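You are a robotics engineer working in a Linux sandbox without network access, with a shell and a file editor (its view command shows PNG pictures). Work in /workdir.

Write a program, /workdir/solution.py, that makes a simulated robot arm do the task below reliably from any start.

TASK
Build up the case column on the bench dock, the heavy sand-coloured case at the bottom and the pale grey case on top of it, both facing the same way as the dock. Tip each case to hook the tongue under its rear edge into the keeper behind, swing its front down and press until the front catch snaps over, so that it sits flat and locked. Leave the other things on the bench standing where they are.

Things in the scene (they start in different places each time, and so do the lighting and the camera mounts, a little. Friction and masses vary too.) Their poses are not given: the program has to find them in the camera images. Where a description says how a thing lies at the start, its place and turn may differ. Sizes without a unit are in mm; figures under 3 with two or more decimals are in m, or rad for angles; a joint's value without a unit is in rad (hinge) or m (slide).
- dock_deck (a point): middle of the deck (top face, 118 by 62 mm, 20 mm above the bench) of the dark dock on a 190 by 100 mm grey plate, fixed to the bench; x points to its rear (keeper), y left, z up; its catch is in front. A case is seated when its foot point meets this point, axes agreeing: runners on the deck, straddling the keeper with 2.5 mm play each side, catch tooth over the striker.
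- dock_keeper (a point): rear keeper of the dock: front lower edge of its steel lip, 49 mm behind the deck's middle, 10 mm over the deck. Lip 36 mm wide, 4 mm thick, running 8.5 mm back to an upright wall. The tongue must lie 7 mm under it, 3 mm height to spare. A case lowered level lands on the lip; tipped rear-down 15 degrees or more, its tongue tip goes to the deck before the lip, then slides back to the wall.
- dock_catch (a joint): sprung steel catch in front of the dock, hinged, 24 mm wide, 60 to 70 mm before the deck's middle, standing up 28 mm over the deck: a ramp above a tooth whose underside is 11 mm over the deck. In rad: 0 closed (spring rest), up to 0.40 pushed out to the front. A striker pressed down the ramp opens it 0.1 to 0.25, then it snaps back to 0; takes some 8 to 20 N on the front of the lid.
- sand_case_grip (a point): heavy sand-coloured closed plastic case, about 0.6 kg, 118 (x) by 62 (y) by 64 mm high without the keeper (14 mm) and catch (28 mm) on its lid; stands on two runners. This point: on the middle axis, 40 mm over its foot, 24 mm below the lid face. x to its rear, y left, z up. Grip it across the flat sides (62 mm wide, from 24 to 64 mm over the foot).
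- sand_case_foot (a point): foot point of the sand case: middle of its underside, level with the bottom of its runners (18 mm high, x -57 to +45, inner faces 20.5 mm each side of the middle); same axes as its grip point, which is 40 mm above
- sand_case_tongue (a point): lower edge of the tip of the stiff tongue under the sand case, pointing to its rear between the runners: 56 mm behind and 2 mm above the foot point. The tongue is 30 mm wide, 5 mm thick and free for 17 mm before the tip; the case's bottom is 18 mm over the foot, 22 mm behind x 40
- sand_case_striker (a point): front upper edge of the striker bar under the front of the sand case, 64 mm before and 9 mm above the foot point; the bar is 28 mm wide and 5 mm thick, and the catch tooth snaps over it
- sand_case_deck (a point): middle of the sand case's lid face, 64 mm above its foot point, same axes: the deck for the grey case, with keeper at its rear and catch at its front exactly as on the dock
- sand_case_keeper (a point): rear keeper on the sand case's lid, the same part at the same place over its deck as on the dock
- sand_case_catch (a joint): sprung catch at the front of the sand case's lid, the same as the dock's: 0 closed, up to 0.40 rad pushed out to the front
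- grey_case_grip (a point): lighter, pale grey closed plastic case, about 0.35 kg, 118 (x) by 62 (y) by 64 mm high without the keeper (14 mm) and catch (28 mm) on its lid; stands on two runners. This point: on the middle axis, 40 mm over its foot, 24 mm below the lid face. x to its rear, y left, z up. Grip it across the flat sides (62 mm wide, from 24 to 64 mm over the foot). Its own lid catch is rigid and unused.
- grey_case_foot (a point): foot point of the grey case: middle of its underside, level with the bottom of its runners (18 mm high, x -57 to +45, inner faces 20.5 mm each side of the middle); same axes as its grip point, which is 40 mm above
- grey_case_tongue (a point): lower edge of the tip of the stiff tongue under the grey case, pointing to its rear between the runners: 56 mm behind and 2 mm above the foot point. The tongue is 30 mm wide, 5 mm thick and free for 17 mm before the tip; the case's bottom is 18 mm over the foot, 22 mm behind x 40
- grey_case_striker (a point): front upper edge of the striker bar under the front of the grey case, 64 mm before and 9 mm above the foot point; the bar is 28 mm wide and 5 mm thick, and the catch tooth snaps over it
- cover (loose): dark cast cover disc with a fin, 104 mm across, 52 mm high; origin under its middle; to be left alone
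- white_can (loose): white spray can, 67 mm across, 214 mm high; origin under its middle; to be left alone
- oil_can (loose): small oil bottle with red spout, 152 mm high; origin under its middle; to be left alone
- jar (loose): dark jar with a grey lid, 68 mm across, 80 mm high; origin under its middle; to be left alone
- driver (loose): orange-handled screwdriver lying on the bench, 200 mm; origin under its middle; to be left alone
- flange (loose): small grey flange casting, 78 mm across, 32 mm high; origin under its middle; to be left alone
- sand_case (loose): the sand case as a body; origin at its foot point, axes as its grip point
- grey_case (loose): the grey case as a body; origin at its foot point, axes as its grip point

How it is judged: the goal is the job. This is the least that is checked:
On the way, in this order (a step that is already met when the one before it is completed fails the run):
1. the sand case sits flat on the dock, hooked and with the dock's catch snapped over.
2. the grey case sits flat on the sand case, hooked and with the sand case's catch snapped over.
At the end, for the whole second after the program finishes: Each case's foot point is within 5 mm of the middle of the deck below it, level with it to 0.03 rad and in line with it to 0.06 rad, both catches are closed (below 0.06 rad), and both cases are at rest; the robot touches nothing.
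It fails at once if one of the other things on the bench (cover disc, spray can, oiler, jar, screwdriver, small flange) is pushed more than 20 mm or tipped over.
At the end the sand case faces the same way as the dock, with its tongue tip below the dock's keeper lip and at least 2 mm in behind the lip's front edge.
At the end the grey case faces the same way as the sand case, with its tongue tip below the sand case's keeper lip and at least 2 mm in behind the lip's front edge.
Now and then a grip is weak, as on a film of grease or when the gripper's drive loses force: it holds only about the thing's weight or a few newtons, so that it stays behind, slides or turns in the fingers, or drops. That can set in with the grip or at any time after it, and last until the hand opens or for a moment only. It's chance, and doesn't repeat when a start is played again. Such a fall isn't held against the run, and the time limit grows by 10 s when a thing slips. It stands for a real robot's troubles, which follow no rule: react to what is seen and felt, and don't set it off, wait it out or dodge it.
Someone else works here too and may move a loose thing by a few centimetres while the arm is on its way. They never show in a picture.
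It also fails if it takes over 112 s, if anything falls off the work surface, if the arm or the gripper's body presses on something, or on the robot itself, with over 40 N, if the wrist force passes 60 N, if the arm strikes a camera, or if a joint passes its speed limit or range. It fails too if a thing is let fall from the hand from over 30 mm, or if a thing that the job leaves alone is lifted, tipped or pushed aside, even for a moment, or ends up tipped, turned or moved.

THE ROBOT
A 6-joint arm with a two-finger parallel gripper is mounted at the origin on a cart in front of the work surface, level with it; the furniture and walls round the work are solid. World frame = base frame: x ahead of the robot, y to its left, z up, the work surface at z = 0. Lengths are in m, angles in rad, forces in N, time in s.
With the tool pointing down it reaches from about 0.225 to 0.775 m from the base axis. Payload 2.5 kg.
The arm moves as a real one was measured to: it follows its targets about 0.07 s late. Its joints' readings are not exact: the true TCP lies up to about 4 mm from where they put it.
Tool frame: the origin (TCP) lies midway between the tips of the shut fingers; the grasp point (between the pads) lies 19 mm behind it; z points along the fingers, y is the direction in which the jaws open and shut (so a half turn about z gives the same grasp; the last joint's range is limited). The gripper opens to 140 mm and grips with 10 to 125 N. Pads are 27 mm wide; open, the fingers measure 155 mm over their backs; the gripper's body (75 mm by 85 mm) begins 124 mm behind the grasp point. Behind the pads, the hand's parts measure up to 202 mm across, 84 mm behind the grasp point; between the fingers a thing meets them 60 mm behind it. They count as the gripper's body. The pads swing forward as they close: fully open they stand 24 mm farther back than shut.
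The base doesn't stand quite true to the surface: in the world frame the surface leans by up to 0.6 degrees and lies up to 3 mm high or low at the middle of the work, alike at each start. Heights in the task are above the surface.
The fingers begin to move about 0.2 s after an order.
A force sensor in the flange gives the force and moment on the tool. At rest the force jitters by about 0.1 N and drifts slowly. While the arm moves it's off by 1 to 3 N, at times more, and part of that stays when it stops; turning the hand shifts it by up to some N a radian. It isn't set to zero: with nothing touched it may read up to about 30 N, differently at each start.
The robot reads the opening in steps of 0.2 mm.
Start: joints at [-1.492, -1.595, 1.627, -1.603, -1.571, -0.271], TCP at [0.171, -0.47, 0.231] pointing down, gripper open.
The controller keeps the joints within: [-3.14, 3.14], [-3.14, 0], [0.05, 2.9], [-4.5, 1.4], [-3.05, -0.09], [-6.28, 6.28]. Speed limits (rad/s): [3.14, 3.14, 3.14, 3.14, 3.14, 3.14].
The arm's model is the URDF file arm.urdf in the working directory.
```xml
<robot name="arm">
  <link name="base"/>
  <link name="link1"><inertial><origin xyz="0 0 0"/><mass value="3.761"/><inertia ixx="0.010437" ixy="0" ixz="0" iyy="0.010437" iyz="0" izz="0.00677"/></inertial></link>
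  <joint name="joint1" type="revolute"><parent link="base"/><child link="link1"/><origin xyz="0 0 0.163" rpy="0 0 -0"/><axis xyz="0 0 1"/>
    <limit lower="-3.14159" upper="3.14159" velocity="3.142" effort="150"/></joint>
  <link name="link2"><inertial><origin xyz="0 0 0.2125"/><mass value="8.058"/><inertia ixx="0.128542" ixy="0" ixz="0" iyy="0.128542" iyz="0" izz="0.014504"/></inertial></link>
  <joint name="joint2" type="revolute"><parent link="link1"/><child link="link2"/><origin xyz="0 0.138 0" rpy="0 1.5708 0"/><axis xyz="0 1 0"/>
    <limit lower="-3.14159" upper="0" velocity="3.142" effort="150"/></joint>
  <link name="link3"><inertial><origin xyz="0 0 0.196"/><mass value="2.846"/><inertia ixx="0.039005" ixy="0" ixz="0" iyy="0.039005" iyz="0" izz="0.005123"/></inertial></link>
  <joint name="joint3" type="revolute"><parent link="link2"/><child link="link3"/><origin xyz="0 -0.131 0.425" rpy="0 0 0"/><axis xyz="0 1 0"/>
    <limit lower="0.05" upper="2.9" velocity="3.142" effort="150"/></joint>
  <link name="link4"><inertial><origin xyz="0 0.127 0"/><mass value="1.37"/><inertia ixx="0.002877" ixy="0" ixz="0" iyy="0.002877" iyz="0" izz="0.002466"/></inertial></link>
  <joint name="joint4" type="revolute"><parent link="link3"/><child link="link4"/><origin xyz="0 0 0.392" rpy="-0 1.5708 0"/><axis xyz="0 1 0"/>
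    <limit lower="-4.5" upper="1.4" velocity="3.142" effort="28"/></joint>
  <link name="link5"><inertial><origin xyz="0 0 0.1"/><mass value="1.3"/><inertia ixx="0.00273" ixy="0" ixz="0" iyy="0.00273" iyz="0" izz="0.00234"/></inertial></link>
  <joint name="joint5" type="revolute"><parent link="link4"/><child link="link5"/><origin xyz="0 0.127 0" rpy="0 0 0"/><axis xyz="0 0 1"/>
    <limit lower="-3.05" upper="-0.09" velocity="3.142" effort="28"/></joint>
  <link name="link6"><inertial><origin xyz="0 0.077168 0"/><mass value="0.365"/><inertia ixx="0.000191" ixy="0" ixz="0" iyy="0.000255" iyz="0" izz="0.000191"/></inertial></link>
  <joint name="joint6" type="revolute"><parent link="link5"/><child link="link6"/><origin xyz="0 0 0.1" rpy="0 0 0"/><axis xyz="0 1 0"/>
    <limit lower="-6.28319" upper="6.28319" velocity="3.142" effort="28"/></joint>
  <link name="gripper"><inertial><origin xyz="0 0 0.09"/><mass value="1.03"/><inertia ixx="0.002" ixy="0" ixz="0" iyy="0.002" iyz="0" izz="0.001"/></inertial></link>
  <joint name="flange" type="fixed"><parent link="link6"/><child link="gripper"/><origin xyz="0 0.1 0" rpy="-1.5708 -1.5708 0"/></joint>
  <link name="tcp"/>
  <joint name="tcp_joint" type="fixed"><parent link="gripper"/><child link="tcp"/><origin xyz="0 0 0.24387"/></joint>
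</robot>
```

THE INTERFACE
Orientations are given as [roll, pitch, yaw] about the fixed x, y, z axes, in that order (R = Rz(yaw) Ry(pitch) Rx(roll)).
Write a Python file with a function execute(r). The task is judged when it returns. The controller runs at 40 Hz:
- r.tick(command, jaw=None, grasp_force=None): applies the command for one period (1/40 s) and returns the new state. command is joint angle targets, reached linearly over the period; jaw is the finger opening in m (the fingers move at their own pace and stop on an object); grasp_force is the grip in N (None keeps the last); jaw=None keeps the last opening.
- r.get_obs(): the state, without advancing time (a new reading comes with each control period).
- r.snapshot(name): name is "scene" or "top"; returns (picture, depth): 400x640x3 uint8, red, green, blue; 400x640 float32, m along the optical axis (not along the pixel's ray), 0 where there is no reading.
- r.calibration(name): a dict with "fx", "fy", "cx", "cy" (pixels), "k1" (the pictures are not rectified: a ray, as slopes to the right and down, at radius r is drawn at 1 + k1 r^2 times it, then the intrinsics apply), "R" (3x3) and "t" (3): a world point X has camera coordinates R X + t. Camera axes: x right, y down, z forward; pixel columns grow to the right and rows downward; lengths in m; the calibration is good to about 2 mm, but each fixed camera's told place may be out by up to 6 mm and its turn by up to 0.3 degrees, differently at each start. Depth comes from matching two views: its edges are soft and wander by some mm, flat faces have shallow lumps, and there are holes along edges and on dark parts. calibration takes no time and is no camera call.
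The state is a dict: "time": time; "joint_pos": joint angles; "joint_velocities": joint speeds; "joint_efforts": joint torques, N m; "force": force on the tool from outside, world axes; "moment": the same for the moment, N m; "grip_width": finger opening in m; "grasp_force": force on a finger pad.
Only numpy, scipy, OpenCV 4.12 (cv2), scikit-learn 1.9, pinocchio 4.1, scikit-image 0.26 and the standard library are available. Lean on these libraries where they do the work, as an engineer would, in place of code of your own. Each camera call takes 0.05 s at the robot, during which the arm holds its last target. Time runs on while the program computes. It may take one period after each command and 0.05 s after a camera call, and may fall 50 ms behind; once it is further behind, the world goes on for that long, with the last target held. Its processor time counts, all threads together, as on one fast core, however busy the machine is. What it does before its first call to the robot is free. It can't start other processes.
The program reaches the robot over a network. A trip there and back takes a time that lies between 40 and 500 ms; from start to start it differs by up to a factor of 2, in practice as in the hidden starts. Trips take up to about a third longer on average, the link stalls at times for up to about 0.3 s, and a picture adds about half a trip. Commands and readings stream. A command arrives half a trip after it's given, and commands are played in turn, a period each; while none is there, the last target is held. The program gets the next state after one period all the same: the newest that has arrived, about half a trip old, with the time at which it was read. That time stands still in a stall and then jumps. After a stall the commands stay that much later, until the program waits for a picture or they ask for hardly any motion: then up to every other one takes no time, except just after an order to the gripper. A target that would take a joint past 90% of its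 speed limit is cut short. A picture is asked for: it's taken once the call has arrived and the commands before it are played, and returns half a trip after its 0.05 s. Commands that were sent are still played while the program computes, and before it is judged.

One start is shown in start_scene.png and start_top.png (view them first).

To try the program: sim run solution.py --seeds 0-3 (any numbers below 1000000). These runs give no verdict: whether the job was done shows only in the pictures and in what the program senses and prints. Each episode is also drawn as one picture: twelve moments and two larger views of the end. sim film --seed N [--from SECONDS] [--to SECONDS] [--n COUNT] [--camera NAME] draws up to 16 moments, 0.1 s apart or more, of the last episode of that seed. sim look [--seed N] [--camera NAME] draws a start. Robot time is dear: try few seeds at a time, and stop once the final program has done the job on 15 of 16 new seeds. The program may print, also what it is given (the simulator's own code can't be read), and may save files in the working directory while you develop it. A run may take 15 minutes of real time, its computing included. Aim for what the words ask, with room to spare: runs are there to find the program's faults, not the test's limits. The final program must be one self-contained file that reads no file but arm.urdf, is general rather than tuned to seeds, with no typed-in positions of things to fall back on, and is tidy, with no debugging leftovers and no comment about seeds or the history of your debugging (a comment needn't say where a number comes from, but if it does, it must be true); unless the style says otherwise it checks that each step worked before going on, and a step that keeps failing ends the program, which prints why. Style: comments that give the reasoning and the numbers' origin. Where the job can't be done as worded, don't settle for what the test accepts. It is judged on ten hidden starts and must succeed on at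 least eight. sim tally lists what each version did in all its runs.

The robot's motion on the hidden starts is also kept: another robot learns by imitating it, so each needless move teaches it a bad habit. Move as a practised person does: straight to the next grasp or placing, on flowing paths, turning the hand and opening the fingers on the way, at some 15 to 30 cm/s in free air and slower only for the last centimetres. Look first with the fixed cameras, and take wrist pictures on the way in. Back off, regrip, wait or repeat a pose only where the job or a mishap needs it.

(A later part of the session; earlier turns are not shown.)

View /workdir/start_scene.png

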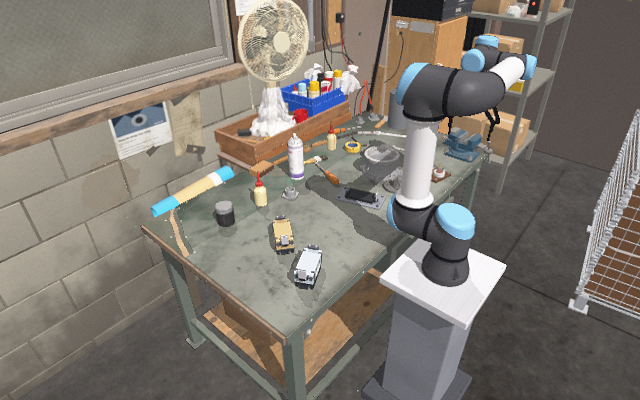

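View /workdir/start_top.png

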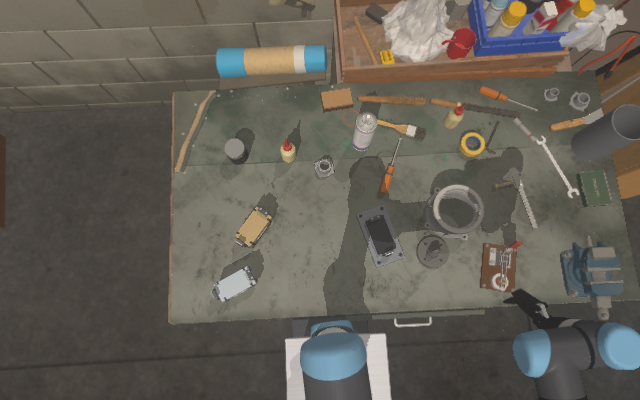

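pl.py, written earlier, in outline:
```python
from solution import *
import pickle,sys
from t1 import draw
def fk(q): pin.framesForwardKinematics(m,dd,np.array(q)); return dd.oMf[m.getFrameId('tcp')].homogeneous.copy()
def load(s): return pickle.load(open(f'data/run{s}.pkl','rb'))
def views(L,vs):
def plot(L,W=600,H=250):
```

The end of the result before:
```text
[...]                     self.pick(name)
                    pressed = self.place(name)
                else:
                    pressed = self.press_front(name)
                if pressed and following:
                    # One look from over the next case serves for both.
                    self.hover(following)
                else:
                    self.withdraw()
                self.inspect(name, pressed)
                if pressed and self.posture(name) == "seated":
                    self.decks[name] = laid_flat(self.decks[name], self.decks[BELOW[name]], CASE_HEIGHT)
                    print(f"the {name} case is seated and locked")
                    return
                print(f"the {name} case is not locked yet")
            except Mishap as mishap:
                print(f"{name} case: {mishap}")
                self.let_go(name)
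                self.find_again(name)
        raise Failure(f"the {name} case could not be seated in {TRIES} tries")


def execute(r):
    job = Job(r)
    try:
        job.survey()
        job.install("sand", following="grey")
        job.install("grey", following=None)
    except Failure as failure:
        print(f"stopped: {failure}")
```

```bash
cd /workdir; cat > t12.py <<'E'
from pl import *
for s,t in ((2,3.9),(3,3.6),(18,4.0),(102,3.8),(103,3.4),(105,3.7)):
    L=load(s); c=[e for e in L['ev'] if e[0]=='fit' and e[2]=='sand'][0][6][:3,3]
    tm=np.array([k[2]['time'] for k in L['ticks']]); i=np.argmin(abs(tm-t)); p=fk(L['ticks'][i][2]['joint_pos'])[:3,3]
    print(s,t,'tcp-case',(p-c)*1e3,round(np.linalg.norm(p-c)*1e3),'look at',tm[L['pics'][2][1]])
E
python t12.py
```

```text
2 3.9 tcp-case [ -21.2 -144.    73.7] 163 look at 4.9
3 3.6 tcp-case [-145.3 -228.2   86.2] 284 look at 4.9417
18 4.0 tcp-case [ -48.5 -181.1   77.3] 203 look at 5.0083
102 3.8 tcp-case [ -85.1 -181.6   77.4] 215 look at 4.9583
103 3.4 tcp-case [ -47.6 -222.1   82.9] 242 look at 4.6833
105 3.7 tcp-case [ -92.6 -130.8   69.6] 175 look at 4.6583
```

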